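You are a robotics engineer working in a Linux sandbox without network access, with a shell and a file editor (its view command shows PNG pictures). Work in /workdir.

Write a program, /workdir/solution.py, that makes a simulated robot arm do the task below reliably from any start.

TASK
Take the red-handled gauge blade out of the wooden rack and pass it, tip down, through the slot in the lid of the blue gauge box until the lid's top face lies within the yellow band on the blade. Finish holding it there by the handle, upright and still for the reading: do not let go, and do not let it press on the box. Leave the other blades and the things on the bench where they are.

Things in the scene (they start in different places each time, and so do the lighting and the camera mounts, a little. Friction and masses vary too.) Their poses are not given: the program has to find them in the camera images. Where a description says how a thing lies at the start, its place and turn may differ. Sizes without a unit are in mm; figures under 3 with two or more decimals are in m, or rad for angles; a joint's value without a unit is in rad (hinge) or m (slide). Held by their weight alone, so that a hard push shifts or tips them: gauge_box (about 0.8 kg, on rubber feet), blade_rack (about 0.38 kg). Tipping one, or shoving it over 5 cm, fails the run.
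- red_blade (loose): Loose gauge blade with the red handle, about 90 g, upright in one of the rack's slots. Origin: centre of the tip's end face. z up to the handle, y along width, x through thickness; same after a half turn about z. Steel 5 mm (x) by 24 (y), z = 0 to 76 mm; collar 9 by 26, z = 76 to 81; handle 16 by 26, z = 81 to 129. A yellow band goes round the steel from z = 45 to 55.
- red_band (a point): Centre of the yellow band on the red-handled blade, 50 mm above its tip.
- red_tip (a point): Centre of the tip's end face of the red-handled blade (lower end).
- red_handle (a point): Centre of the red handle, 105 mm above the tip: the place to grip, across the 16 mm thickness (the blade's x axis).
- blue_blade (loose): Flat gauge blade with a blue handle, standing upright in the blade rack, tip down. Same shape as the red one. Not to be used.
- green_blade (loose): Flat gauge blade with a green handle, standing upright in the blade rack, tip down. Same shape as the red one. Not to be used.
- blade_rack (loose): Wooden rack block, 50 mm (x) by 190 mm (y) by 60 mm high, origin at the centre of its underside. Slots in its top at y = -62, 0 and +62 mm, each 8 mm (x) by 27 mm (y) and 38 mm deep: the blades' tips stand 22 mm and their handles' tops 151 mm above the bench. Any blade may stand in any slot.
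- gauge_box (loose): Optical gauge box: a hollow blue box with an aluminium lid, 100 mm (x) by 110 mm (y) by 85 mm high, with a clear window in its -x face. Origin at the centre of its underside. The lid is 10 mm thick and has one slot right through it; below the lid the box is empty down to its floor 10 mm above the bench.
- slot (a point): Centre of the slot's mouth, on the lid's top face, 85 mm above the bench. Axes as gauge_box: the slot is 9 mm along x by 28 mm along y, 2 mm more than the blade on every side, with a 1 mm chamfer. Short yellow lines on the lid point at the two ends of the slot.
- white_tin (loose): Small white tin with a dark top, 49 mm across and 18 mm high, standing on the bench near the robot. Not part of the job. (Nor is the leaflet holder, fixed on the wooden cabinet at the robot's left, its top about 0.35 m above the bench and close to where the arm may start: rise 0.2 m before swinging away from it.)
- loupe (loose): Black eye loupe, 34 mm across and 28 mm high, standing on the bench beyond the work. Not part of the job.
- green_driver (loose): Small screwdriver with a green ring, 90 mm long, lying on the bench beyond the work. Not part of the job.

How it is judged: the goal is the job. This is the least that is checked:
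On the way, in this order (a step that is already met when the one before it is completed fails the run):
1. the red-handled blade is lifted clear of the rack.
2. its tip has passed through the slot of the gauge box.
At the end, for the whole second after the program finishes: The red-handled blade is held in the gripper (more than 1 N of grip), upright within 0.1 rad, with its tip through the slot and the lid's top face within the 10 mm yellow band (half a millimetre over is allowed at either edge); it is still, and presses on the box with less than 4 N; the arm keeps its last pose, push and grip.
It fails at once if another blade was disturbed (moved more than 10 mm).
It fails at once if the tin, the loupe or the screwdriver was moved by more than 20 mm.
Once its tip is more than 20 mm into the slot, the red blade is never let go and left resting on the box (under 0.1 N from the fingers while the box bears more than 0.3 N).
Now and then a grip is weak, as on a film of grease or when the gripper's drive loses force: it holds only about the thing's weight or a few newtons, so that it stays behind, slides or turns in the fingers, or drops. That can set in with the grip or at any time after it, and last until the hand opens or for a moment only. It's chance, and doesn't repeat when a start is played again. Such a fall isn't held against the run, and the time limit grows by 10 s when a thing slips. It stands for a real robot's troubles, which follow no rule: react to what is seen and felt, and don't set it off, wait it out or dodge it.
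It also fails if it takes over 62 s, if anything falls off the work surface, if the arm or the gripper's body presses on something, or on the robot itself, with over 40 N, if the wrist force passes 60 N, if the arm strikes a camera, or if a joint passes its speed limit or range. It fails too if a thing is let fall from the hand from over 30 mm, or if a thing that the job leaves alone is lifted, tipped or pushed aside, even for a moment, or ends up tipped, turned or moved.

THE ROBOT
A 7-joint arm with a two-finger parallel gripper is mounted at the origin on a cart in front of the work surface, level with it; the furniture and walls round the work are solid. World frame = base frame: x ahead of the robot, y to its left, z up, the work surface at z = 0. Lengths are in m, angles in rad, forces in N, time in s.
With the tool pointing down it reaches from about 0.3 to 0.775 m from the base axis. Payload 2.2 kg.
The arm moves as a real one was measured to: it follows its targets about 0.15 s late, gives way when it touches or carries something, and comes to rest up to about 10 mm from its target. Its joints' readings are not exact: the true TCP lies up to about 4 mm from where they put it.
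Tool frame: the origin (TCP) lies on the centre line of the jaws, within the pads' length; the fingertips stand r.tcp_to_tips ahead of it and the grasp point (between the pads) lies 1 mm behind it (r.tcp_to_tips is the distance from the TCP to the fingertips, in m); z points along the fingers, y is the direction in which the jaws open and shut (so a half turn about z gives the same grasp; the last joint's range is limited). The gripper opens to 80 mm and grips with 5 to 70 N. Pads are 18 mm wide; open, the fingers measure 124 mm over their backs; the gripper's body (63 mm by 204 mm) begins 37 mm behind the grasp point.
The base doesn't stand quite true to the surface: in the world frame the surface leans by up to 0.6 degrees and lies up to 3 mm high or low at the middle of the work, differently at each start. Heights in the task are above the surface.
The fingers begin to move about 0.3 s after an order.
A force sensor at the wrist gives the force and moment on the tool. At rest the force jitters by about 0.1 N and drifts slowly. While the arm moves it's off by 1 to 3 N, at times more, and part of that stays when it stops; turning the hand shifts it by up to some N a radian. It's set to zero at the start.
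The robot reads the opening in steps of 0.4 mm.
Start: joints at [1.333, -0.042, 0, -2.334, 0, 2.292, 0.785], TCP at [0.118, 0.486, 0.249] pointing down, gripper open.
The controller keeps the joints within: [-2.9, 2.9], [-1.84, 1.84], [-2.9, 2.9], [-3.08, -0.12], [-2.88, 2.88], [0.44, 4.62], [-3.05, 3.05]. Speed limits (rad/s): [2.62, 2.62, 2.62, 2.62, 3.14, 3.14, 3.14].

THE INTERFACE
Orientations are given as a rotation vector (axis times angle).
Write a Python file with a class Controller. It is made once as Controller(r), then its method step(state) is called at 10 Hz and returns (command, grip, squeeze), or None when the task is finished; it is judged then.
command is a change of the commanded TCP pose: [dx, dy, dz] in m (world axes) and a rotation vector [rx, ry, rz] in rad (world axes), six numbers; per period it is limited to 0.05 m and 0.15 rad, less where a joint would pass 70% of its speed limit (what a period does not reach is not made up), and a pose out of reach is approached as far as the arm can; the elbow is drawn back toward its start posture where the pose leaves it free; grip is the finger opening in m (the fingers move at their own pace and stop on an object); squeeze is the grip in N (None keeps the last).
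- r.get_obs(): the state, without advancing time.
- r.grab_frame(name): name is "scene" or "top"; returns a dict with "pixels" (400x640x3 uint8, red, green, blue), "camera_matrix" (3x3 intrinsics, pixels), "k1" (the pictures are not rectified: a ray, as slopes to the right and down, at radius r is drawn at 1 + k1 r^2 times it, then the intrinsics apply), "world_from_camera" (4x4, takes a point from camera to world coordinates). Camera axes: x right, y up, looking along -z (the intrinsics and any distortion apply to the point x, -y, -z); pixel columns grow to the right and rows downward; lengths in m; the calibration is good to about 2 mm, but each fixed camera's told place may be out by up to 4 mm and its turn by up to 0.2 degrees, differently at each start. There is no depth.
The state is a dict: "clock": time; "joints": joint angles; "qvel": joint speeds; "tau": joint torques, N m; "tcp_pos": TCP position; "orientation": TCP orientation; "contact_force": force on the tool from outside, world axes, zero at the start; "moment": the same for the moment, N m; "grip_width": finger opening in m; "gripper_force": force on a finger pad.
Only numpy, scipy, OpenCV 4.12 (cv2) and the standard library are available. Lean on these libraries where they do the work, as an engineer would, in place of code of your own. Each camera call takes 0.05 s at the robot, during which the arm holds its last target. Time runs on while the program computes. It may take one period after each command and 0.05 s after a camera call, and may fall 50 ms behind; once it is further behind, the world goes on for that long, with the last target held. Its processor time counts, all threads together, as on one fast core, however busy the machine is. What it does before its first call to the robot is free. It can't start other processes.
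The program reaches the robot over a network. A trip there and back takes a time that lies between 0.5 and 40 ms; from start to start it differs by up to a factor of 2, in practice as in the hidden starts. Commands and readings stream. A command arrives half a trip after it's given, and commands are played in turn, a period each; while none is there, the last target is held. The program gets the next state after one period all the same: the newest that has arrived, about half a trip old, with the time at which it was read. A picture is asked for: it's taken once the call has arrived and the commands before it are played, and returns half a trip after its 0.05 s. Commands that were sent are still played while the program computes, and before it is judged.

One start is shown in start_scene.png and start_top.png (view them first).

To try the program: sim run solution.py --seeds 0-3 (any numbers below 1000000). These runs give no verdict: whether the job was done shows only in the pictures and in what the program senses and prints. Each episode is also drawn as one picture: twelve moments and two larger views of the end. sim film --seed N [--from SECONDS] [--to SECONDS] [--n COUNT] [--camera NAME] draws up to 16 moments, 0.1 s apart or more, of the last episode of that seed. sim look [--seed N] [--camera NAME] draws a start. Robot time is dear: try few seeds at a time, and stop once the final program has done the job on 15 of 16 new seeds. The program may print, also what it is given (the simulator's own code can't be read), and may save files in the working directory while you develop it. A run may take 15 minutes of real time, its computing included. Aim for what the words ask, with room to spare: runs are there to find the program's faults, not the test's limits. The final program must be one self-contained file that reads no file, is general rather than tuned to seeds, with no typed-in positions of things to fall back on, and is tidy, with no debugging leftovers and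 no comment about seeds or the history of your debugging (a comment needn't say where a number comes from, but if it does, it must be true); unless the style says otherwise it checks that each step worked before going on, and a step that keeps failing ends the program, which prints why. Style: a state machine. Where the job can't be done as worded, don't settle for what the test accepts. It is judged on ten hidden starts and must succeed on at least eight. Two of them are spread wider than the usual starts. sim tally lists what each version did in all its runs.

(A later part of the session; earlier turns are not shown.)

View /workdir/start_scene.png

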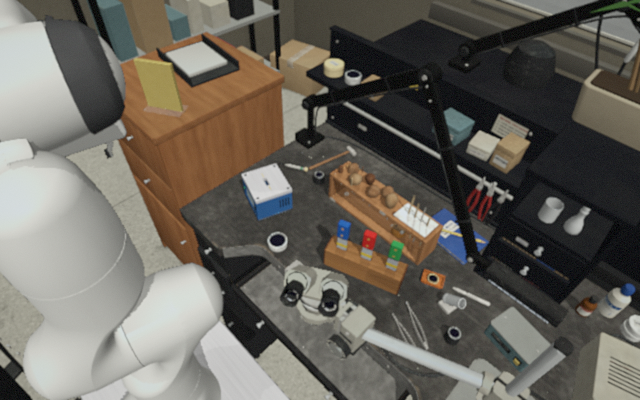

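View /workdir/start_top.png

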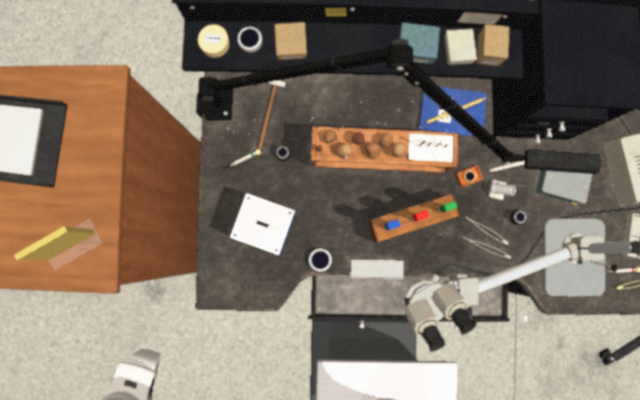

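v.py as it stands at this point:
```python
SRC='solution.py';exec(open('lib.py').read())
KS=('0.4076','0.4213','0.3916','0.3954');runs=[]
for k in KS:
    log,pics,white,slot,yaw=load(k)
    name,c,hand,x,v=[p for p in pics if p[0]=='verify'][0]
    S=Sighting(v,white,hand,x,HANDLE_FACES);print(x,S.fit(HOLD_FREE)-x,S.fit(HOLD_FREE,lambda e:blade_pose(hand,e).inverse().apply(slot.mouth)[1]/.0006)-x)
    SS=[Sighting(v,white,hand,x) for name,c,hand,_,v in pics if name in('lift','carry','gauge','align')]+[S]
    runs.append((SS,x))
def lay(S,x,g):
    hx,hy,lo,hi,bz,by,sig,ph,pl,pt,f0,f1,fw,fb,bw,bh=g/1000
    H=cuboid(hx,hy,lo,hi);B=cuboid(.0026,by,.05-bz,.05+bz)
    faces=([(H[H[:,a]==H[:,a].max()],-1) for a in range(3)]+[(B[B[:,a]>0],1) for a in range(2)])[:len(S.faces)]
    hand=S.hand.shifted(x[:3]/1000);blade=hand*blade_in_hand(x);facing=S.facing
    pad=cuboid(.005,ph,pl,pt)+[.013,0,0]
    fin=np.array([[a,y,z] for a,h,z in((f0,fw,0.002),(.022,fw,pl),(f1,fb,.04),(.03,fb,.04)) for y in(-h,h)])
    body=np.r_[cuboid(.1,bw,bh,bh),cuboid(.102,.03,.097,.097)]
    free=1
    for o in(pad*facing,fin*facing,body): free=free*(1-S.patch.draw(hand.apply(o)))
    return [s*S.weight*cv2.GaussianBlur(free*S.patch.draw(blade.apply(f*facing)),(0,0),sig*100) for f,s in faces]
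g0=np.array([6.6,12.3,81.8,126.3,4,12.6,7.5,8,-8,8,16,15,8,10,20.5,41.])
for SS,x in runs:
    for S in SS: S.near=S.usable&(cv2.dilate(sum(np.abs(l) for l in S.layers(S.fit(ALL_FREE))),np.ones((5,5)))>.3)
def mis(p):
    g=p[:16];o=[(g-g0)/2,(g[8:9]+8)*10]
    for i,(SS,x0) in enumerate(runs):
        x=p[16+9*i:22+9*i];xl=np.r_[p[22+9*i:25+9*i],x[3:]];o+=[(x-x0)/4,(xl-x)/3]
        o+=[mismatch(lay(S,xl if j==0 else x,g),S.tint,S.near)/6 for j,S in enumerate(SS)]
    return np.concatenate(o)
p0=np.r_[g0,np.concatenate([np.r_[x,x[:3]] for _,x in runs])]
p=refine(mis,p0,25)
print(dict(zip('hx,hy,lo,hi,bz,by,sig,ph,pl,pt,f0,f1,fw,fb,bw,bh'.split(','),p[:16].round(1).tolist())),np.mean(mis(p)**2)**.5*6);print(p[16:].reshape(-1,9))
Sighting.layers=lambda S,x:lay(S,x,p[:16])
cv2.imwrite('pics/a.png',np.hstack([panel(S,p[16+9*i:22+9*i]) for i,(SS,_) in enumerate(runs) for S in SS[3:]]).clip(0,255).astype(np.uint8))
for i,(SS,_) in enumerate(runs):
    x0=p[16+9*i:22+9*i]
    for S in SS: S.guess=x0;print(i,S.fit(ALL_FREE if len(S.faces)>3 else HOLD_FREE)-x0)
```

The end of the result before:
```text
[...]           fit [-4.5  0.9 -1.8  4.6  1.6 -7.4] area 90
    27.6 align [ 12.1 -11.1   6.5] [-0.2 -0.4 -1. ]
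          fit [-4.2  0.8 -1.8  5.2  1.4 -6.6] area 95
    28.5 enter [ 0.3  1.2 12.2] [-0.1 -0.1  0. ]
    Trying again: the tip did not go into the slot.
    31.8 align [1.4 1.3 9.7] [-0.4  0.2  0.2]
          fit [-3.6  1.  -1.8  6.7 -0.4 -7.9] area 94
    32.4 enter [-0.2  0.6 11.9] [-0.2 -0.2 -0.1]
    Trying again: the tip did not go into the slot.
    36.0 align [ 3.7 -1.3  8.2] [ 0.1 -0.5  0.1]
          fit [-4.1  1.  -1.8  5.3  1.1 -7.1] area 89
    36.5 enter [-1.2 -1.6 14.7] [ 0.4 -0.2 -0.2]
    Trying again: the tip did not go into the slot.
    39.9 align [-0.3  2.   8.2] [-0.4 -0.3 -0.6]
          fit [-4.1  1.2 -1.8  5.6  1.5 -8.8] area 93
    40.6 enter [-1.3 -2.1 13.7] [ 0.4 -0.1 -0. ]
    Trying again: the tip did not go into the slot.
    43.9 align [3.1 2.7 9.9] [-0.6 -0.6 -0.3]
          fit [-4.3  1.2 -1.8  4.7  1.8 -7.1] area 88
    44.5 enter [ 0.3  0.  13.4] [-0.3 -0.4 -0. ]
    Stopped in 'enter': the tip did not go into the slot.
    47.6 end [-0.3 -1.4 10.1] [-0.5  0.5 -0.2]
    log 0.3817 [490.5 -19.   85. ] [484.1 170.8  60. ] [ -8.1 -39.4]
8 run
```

```bash
cd /workdir; cat > v.py <<'E'
SRC='solution.py';exec(open('lib.py').read())
log,pics,white,box,rack=load('0.3817')
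cols=[]
for name,c,hand,x,v in pics[:8]:
    p=v.project(rack.mouth+.04*UP).astype(int);im=cv2.resize(v.rgb[p[1]-50:p[1]+40,p[0]-35:p[0]+35,::-1],None,fx=7,fy=7,interpolation=cv2.INTER_CUBIC).clip(0,255).astype(np.uint8)
    for q in v.project(rack.mouth+turn(rack.yaw).apply(np.r_[cuboid(.004,.0135,0,0)])): cv2.circle(im,tuple(((q-p+[35,50]+.5)*7).astype(int).tolist()),2,(255,255,0),-1)
    cols.append(im)
cv2.imwrite('pics/a.png',np.vstack([np.hstack(cols[:4]),np.hstack(cols[4:])]))
trace('0.3817',7.5,12.5,2);trace('0.3817',21.5,23.5,1);trace('0.3855',15,17.5);trace('0.4074',14.2,16.5)
E
python3 v.py
```

View /workdir/pics/a.png

```text
  7.6 reach   [484.4 171.6  22. ] [0.9 1.5 0. ] [ 5.4 -1.5 -2. ] eff [-0.1 -1.2 -0.1  0.4 -0.6 -0.8  0.1] F [-0.2 -0.2  0.1] 48.0 0
  7.8 grip    [484.4 171.6  22. ] [0.5 1.2 0.1] [ 3.7 -0.5  1.6] eff [-0.  -1.2 -0.2  0.2 -0.7 -0.9  0.3] F [ 0.   0.1 -0. ] 48.0 0
  8.0 grip    [484.4 171.6  22. ] [0. 1. 0.] [1.6 0.5 1.7] eff [-0.1 -1.2 -0.3  0.  -0.7 -0.8  0.3] F [-0.1  0.   0.2] 48.0 0
  8.2 grip    [484.4 171.6  22. ] [-0.1  0.6 -0.1] [-0.   0.8  0.6] eff [-0.1 -1.2 -0.4 -0.1 -0.7 -0.6  0.3] F [ 0.3  0.1 -0.2] 44.6 0
  8.4 grip    [484.4 171.6  22. ] [ 0.1  0.1 -0.1] [-0.8  0.7 -0.1] eff [-0.2 -1.2 -0.4 -0.2 -0.6 -0.3  0.2] F [ 0.1 -0.1 -0.3] 26.8 0
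  8.6 grip    [484.4 171.6  22. ] [ 0.1 -0.1 -0.2] [-0.6  0.9  0.3] eff [-0.2 -1.2 -0.4 -0.2 -0.6 -0.   0.2] F [-0.  -0.1 -0.3] 22.3 0
  8.8 grip    [484.4 171.6  22. ] [-0.  -0.  -0.3] [0.3 1.4 0.4] eff [-0.1 -1.3 -0.4 -0.2 -0.6  0.3  0.2] F [ 0. -0. -0.] 19.3 0
  9.0 grip    [484.4 171.6  22. ] [ 0.1 -0.2 -0.2] [0.3 1.3 0.5] eff [-0.1 -1.3 -0.4 -0.2 -0.6  0.6  0.3] F [ 0.8 -0.5 -0.2] 16.6 10
  9.2 grip    [484.4 171.6  22. ] [ 0.2 -0.5 -0.2] [-0.5  1.  -0.3] eff [ 0.  -1.3 -0.3 -0.2 -0.6  0.9  0.3] F [ 0.7 -0.6 -0.1] 15.9 44
  9.4 grip    [484.4 171.6  22. ] [ 0.2 -0.5 -0.2] [-1.1  0.7 -0.6] eff [ 0.1 -1.4 -0.2 -0.3 -0.5  0.9  0.2] F [ 0.6 -0.3 -0.1] 15.9 44
  9.6 grip    [484.5 171.5  22. ] [ 0.2 -0.3 -0.2] [-0.5  0.4 -0.7] eff [ 0.1 -1.4 -0.2 -0.3 -0.4  0.9  0.1] F [ 0.5 -0.5  0. ] 15.9 44
  9.8 lift    [484.5 171.5  25. ] [ 0.2 -0.1 -3.2] [ 0.6  0.6 -1.1] eff [ 0.2 -1.4 -0.1 -0.3 -0.5 -0.7  0.2] F [ 0.3 -0.7  0.2] 15.9 44
 10.0 lift    [484.5 171.5  31.5] [ 1.   0.8 -7.8] [ 2.8 -2.3 -0.7] eff [ 0.2 -1.4 -0.1 -0.3 -0.5 -0.7  0.3] F [ 0.7  0.1 -1.2] 15.9 44
 10.2 lift    [484.5 171.5  38.5] [ 1.   1.4 -9.1] [ 3.7 -2.9 -0.2] eff [ 0.2 -1.4 -0.2 -0.3 -0.6 -0.8  0.3] F [ 0.4 -0.8 -1.5] 15.9 44
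 10.4 lift    [484.5 171.5  45.5] [ 0.6  1.4 -8.5] [ 4.  -2.4  0.1] eff [ 0.1 -1.3 -0.2 -0.2 -0.6 -0.9  0.3] F [ 0.6 -0.5 -0.8] 15.9 44
 10.6 lift    [484.5 171.5  52.5] [ 0.1  1.3 -8.5] [ 3.7 -2.   0.4] eff [ 0.1 -1.2 -0.3  0.2 -0.7 -0.9  0.3] F [ 0.5 -0.5 -0.9] 15.9 44
 10.8 lift    [484.5 171.5  59.5] [-0.4  1.  -9. ] [ 3.2 -1.8  0.6] eff [ 0.1 -1.1 -0.4  0.5 -0.7 -0.9  0.3] F [-0.3  0.  -1.1] 15.9 44
 11.0 lift    [484.5 171.5  66.5] [ 0.3  1.3 -8.7] [ 2.9 -1.6  0.7] eff [ 0.1 -1.1 -0.5  0.5 -0.8 -1.   0.3] F [ 0.3  0.6 -0.9] 15.9 44
 11.2 lift    [484.5 171.5  71.8] [ 0.6  1.1 -7.1] [ 2.1 -0.6  0.5] eff [ 0.  -1.1 -0.5  0.5 -0.8 -1.   0.3] F [-0.1  0.1 -1. ] 15.9 44
 11.4 lift    [484.5 171.5  82.2] [  0.5   0.7 -10.8] [1.4 0.1 0.3] eff [ 0.  -1.1 -0.6  0.5 -0.8 -1.   0.3] F [-0.3 -0.1 -0.8] 15.9 44
 11.6 lift    [484.5 171.5 101.5] [  0.3   0.5 -24.3] [0.7 0.6 0.3] eff [ 0.  -1.1 -0.6  0.5 -0.9 -1.   0.3] F [-0.1  0.1 -1.8] 15.9 44
 11.8 lift    [484.5 171.5 111.8] [  2.    1.3 -18.3] [ 1.7 -0.6  0.5] eff [ 0.  -1.2 -0.6  0.5 -0.9 -1.   0.3] F [ 1.  -0.5 -0.6] 15.9 44
 12.0 lift    [484.5 171.4 123.3] [  1.2   1.3 -10.7] [  3.1  -1.3 -35.5] eff [-0.  -1.1 -0.6  0.5 -0.9 -1.  -0.3] F [0.3 0.8 0.2] 15.9 44
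 12.2 lift    [484.3 171.1 148.4] [ -0.1   0.1 -29.3] [   0.5    0.4 -104.6] eff [-0.1 -1.1 -0.5  0.5 -0.9 -1.  -0.3] F [ 0.1 -0.1 -1.5] 15.9 44
 12.4 lift    [484.1 170.9 173.6] [  2.2   0.7 -36.6] [   0.8   -0.2 -129.4] eff [-0.1 -1.2 -0.4  0.5 -0.9 -1.  -0.4] F [ 0.4 -0.2 -1. ] 15.9 44
 21.5 enter   [487.8 169.4  72.7] [-0.7  0.9  2.4] [ 4.4  1.2 -5.4] eff [ 0.1  0.6 -0.4 -0.4 -0.7  1.   0.5] F [-0.4  0.3  0. ] 15.9 68
 21.6 enter   [487.8 169.4  71.7] [-0.7  0.7  3.2] [ 3.7  1.1 -9.1] eff [ 0.1  0.6 -0.4 -0.4 -0.8  1.   0.3] F [-0.3  0.   0.2] 15.9 68
 21.7 enter   [487.8 169.4  70.7] [-1.2  0.4  3.5] [  3.   1. -10.] eff [ 0.1  0.6 -0.3 -0.3 -0.8  1.  -0. ] F [-0.7  0.3  0.3] 15.9 68
 21.8 enter   [487.8 169.4  69.7] [-1.4  0.1  3.5] [ 2.4  0.7 -9.5] eff [ 0.2  0.7 -0.3 -0.1 -0.9  1.  -0.3] F [-0.9  0.3  0.2] 15.9 68
 21.9 enter   [487.8 169.4  68.7] [-1.3  0.   3.2] [ 1.8  0.3 -8.9] eff [ 0.2  0.7 -0.3  0.  -0.9  1.  -0.3] F [-0.2  0.9  0.3] 15.9 68
 22.0 enter   [487.8 169.4  67.7] [-1.  -0.   2.9] [ 1.3 -0.2 -8.1] eff [ 0.2  0.8 -0.3  0.2 -1.   1.  -0.4] F [-0.7  0.6  0. ] 15.9 68
 22.1 enter   [487.8 169.4  66.7] [-0.7  0.   2.7] [ 1.2 -0.8 -5.6] eff [ 0.2  0.8 -0.3  0.3 -1.   1.  -0.4] F [-0.8  0.1  0.1] 15.9 68
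 22.2 enter   [487.8 169.4  65.7] [-0.5  0.   2.6] [ 1.1 -1.3 -3.5] eff [ 0.2  0.8 -0.2  0.4 -1.   1.  -0.4] F [-0.4  0.2 -0.1] 15.9 68
 22.3 enter   [487.8 169.4  64.7] [-0.3  0.1  2.7] [ 1.  -1.7 -1.8] eff [ 0.2  0.8 -0.2  0.5 -1.   0.9 -0.4] F [-0.5  0.3 -0.1] 15.9 68
 22.4 enter   [487.8 169.4  63.7] [-0.1  0.1  2.8] [ 0.9 -1.9 -0.6] eff [ 0.2  0.8 -0.2  0.5 -1.   0.9 -0.4] F [ 0.1  0.2 -0.4] 15.9 68
 22.5 enter   [487.8 169.4  62.7] [-0.   0.   2.9] [ 0.8 -2.   0.2] eff [ 0.2  0.8 -0.2  0.5 -1.   0.9 -0.4] F [-0.1  0.4 -0.4] 15.9 68
 22.6 enter   [487.8 169.4  61.7] [0.  0.  2.9] [ 0.7 -1.8  0.7] eff [ 0.2  0.8 -0.3  0.5 -1.   0.9 -0.4] F [-0.3  0.1 -0.1] 15.9 68
 22.7 enter   [487.8 169.4  60.7] [-0.  -0.   2.9] [ 0.5 -1.5  1. ] eff [ 0.2  0.9 -0.3  0.5 -0.9  0.9 -0.4] F [-0.4  0.1 -0.6] 15.9 68
 22.8 enter   [487.8 169.4  59.7] [-0.  -0.   2.9] [ 0.3 -1.2  1. ] eff [ 0.2  0.9 -0.3  0.5 -0.9  0.9 -0.4] F [-0.2  0.1  0. ] 15.9 68
 22.9 enter   [487.8 169.4  58.7] [ 0.1 -0.1  2.8] [ 0.1 -1.1  0.9] eff [ 0.2  0.9 -0.3  0.5 -0.8  0.9 -0.4] F [-0.5 -0.   1.9] 15.9 68
 23.0 enter   [487.8 169.4  57.7] [0.4 0.  3.8] [ 0.4 -2.2  0.9] eff [ 0.2  0.9 -0.2  0.4 -0.7  0.9 -0.4] F [-1.2  0.1  1.8] 15.9 68
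 23.1 enter   [487.8 169.4  62.4] [ 0.4  0.  -1. ] [ 0.5 -2.3  0.8] eff [ 0.2 -1.1 -0.2  0.5 -0.7 -0.7 -0.2] F [-0.8  0.3  2.9] 15.9 68
 23.2 enter   [487.8 169.4  64.4] [ 0.5  0.1 -3.1] [ 0.5 -2.6  0.8] eff [ 0.2 -1.1 -0.2  0.5 -0.7 -0.7 -0.1] F [-1.1 -0.1  3.9] 15.9 68
 23.3 enter   [487.8 169.4  67.4] [ 0.9  0.2 -5.8] [ 0.8 -3.3  0.8] eff [ 0.2 -1.1 -0.2  0.5 -0.7 -0.7  0. ] F [-0.2 -0.   0.4] 15.9 68
 23.4 enter   [487.8 169.4  70.4] [ 1.5  0.4 -7.7] [ 1.2 -4.3  0.9] eff [ 0.2 -1.2 -0.2  0.5 -0.7 -0.8  0.2] F [-0.4  0.5 -0.3] 15.9 68
 15.0 carry   [474.2 -39.3 142.3] [-1.1  2.  31.8] [ 4.3 -0.1  2. ] eff [ 0.1  0.8 -0.1 -0.2  0.4  0.9 -0.4] F [ 0.1  1.7 -0.2] 15.9 45
 15.1 carry   [474.2 -39.3 134.4] [-1.4  1.4 27.2] [-0.6  2.9  4. ] eff [ 0.1  0.8 -0.2 -0.2  0.4  1.  -0.4] F [-0.1  0.7 -0.1] 15.9 45
 15.2 carry   [474.2 -39.3 131.4] [-1.5  1.1 17.3] [-2.   5.2  4.4] eff [ 0.   0.7 -0.2 -0.2  0.4  1.  -0.4] F [-1.1 -0.3 -0.8] 15.9 45
 15.3 carry   [474.2 -39.3 131.4] [-1.2  0.7  6.3] [-2.7  6.3  4.5] eff [-0.   0.1 -0.3 -0.1  0.4  1.  -0.4] F [ 0.3  0.3 -2.4] 15.9 45
 15.4 carry   [474.2 -39.3 131.4] [-0.5  0.3 -0.8] [-3.3  6.2  4.2] eff [-0.1 -0.9 -0.3 -0.1  0.5  1.1 -0.4] F [ 0.3  0.3 -1.5] 15.9 45
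 15.5 carry   [474.2 -39.3 131.4] [ 0.3  0.1 -2.9] [-3.2  4.5  3.6] eff [-0.2 -1.1 -0.4 -0.2  0.5  0.9 -0.3] F [-0.4  0.3 -1.5] 15.9 45
 15.6 touch   [474.2 -38.3 131. ] [ 1.  -0.1 -1.4] [-1.9  1.9  2.5] eff [-0.2 -1.2 -0.4 -0.2  0.5  0.9 -0.2] F [-0.1 -0.3  0.5] 15.9 45
 16.0 touch   [474.1 -38.4 128. ] [ 2.  -0.3  3.9] [ 0.9 -3.  -0.1] eff [-0.2  0.6 -0.4 -0.2  0.3  0.9 -0.1] F [-0.2 -0.6  1. ] 15.9 45
 16.1 touch   [473.9 -38.5 123.6] [ 1.8 -0.   7.9] [ 3.1 -2.4 -0. ] eff [-0.2  0.6 -0.4 -0.3  0.1  0.9  0.2] F [-0.2 -0.3  1.1] 15.9 45
 16.2 touch   [473.7 -38.6 118.5] [ 0.7  0.3 12. ] [ 5.4 -0.3  0.4] eff [-0.1  0.6 -0.4 -0.3 -0.3  0.9  0.2] F [-0.1 -0.7  1.1] 15.9 45
 16.3 touch   [473.5 -38.7 113. ] [-0.4  0.7 14.6] [7.2 0.7 1.3] eff [-0.1  0.6 -0.3 -0.3 -0.5  0.9  0.3] F [ 0.3 -0.6  1.4] 15.9 45
 16.4 touch   [473.3 -38.8 107.9] [-1.   1.  15.1] [8.1 1.2 2.3] eff [-0.1  0.6 -0.3 -0.3 -0.5  0.9  0.3] F [-0.   0.2  1.3] 15.9 45
 16.5 touch   [473.2 -38.9 103.5] [-1.3  1.1 13.8] [8.1 1.8 3.1] eff [-0.1  0.7 -0.3 -0.3 -0.5  1.   0.3] F [0.8 0.1 1.3] 15.9 45
 16.6 touch   [473.1 -38.9 100.6] [-1.2  1.1 10.8] [7.3 2.2 3.1] eff [-0.2  0.7 -0.3 -0.2 -0.5  1.   0.3] F [ 0.5  0.3 -0.3] 15.9 45
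 16.7 touch   [473.  -38.9  99.4] [-1.   1.1  6.6] [5.8 2.3 2.6] eff [-0.2  0.7 -0.4 -0.2 -0.5  1.   0.3] F [-0.2 -0.3  0.9] 15.9 45
 16.8 gauge   [473.  -38.9 101.7] [-0.6  1.1 -0. ] [4.1 2.2 1.9] eff [-0.2 -1.1 -0.4  0.3 -0.5 -0.7  0.3] F [-0.7 -0.2  1.5] 15.9 45
 16.9 gauge   [473.  -38.9 101.7] [-0.2  1.  -2.6] [3.  1.7 1.2] eff [-0.2 -1.2 -0.4  0.3 -0.5 -0.7  0.3] F [-0.3 -0.4  0.7] 15.9 45
 17.0 gauge   [473.  -38.9 101.7] [-0.   1.  -2.6] [2.8 1.4 0.9] eff [-0.3 -1.3 -0.4  0.3 -0.6 -0.7  0.3] F [ 0.4 -0.1  1.1] 15.9 45
 17.1 gauge   [473.  -38.8 100.6] [ 0.6  1.  -1.9] [ 3.  -1.7  0.7] eff [-0.3 -1.3 -0.5  0.5 -0.6 -0.7  0.3] F [ 0.3 -0.2  1.4] 15.9 45
 17.4 gauge   [473.  -38.8 102.6] [ 0.6  0.8 -1.6] [ 3.4 -3.1 -0. ] eff [-0.3 -1.2 -0.5  0.5 -0.7 -0.7  0.3] F [ 0.1 -0.1  0.9] 15.9 45
 14.2 carry   [471.9  39.4 140.6] [-1.3  2.5 30.1] [ 9.4 -2.4  5.6] eff [ 0.2  0.6  0.1 -0.5  0.4  1.1 -0.6] F [-0.4 -0.7 -1.1] 15.9 45
 14.3 carry   [471.9  39.4 132.8] [-1.8  2.4 26.4] [ 5.5 -1.3  7.8] eff [ 0.1  0.6 -0.  -0.4  0.4  1.1 -0.6] F [-0.3  1.6  0.5] 15.9 45
 14.4 carry   [471.9  39.4 129.7] [-1.9  1.5 17. ] [1.2 0.1 9.3] eff [ 0.1  0.6 -0.1 -0.4  0.4  1.1 -0.5] F [-2.1  0.5 -0.8] 15.9 45
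 14.5 carry   [471.9  39.4 129.7] [-1.5  0.8  6.1] [-1.1  1.   9.5] eff [-0.   0.4 -0.1 -0.   0.4  0.6 -0.3] F [-0.6  0.1 -1.9] 15.9 45
 14.6 carry   [471.9  39.4 129.7] [-0.8  0.3 -1.1] [-2.1  1.2  9. ] eff [-0.1 -0.3 -0.2  0.3  0.5 -0.1 -0. ] F [-0.1 -0.1 -2.2] 15.9 45
 14.7 carry   [471.9  39.4 129.7] [-0.6 -0.  -3.4] [-2.7  2.5  7.6] eff [-0.2 -1.1 -0.3  0.5  0.5 -0.7  0.2] F [-0.3 -0.2 -1.9] 15.9 45
 14.8 touch   [471.8  41.3 127.4] [ 0.  -0.1 -1.5] [-1.8  1.3  6.7] eff [-0.2 -0.5 -0.3  0.4  0.5  0.6  0.2] F [-0.   0.2  0.2] 15.9 45
 15.1 touch   [471.9  41.3 123.9] [1.3 0.2 5.6] [ 2.3 -3.4  4.9] eff [-0.2  0.6 -0.3 -0.2  0.2  0.9  0.3] F [ 0.6 -0.1  1. ] 15.9 45
 15.2 touch   [472.1  41.2 118.9] [ 1.1  0.2 10.6] [ 5.3 -3.3  4.9] eff [-0.2  0.6 -0.2 -0.3 -0.3  0.9  0.3] F [ 0.2 -0.3  1.4] 15.9 45
 15.3 touch   [472.3  41.2 113.2] [-0.1  0.4 15.3] [ 8.3 -1.2  4.8] eff [-0.2  0.7 -0.2 -0.3 -0.5  0.9  0.3] F [-0.  -0.3  1.5] 15.9 45
 15.4 touch   [472.4  41.2 107.4] [-1.6  0.5 16.8] [10.2  1.1  4. ] eff [-0.2  0.8 -0.2 -0.3 -0.5  0.9  0.3] F [ 0.3 -0.2  2.3] 15.9 45
 15.5 touch   [472.6  41.2 102.4] [-2.4  0.7 15.4] [11.   2.6  2.6] eff [-0.1  0.8 -0.1 -0.3 -0.5  0.9  0.3] F [0.5 0.  0.5] 15.9 45
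 15.6 touch   [472.7  41.2  98.9] [-2.4  1.1 12.2] [10.6  3.7  1.2] eff [-0.2  0.8 -0.1 -0.3 -0.5  1.   0.3] F [-0.2 -1.   1.2] 15.9 45
 15.7 touch   [472.7  41.2  97.6] [-2.   1.5  7.3] [ 9.  4. -0.] eff [-0.2  0.7 -0.1 -0.2 -0.5  1.   0.3] F [-0.5 -0.3  1.7] 15.9 45
 15.8 gauge   [472.7  41.2  99.8] [-1.3  1.9 -0. ] [ 7.2  4.  -1.1] eff [-0.2 -1.1 -0.2  0.3 -0.6 -0.7  0.3] F [ 1.3 -0.1  1. ] 15.9 45
 15.9 gauge   [472.7  41.2  99.8] [-0.6  2.1 -3.1] [ 6.1  3.4 -2. ] eff [-0.3 -1.3 -0.2  0.3 -0.7 -0.7  0.3] F [ 0.2 -0.   0.8] 15.9 45
 16.0 gauge   [472.7  41.2  99.8] [-0.4  2.1 -3.2] [ 6.   3.1 -2.3] eff [-0.3 -1.3 -0.2  0.3 -0.8 -0.7  0.3] F [ 0.6 -0.3  1.1] 15.9 45
 16.1 gauge   [472.7  41.5 100.2] [ 0.5  2.1 -2.2] [ 6.8 -0.6 -2.6] eff [-0.3 -1.4 -0.2  0.5 -0.9 -0.7  0.3] F [ 0.3 -0.4  1.3] 15.9 45
 16.5 gauge   [472.7  41.5 102.2] [ 0.4  1.8 -1.4] [ 7.2 -2.1 -3. ] eff [-0.3 -1.3 -0.3  0.5 -1.  -0.7  0.3] F [0.5 0.  1.2] 15.9 45
```

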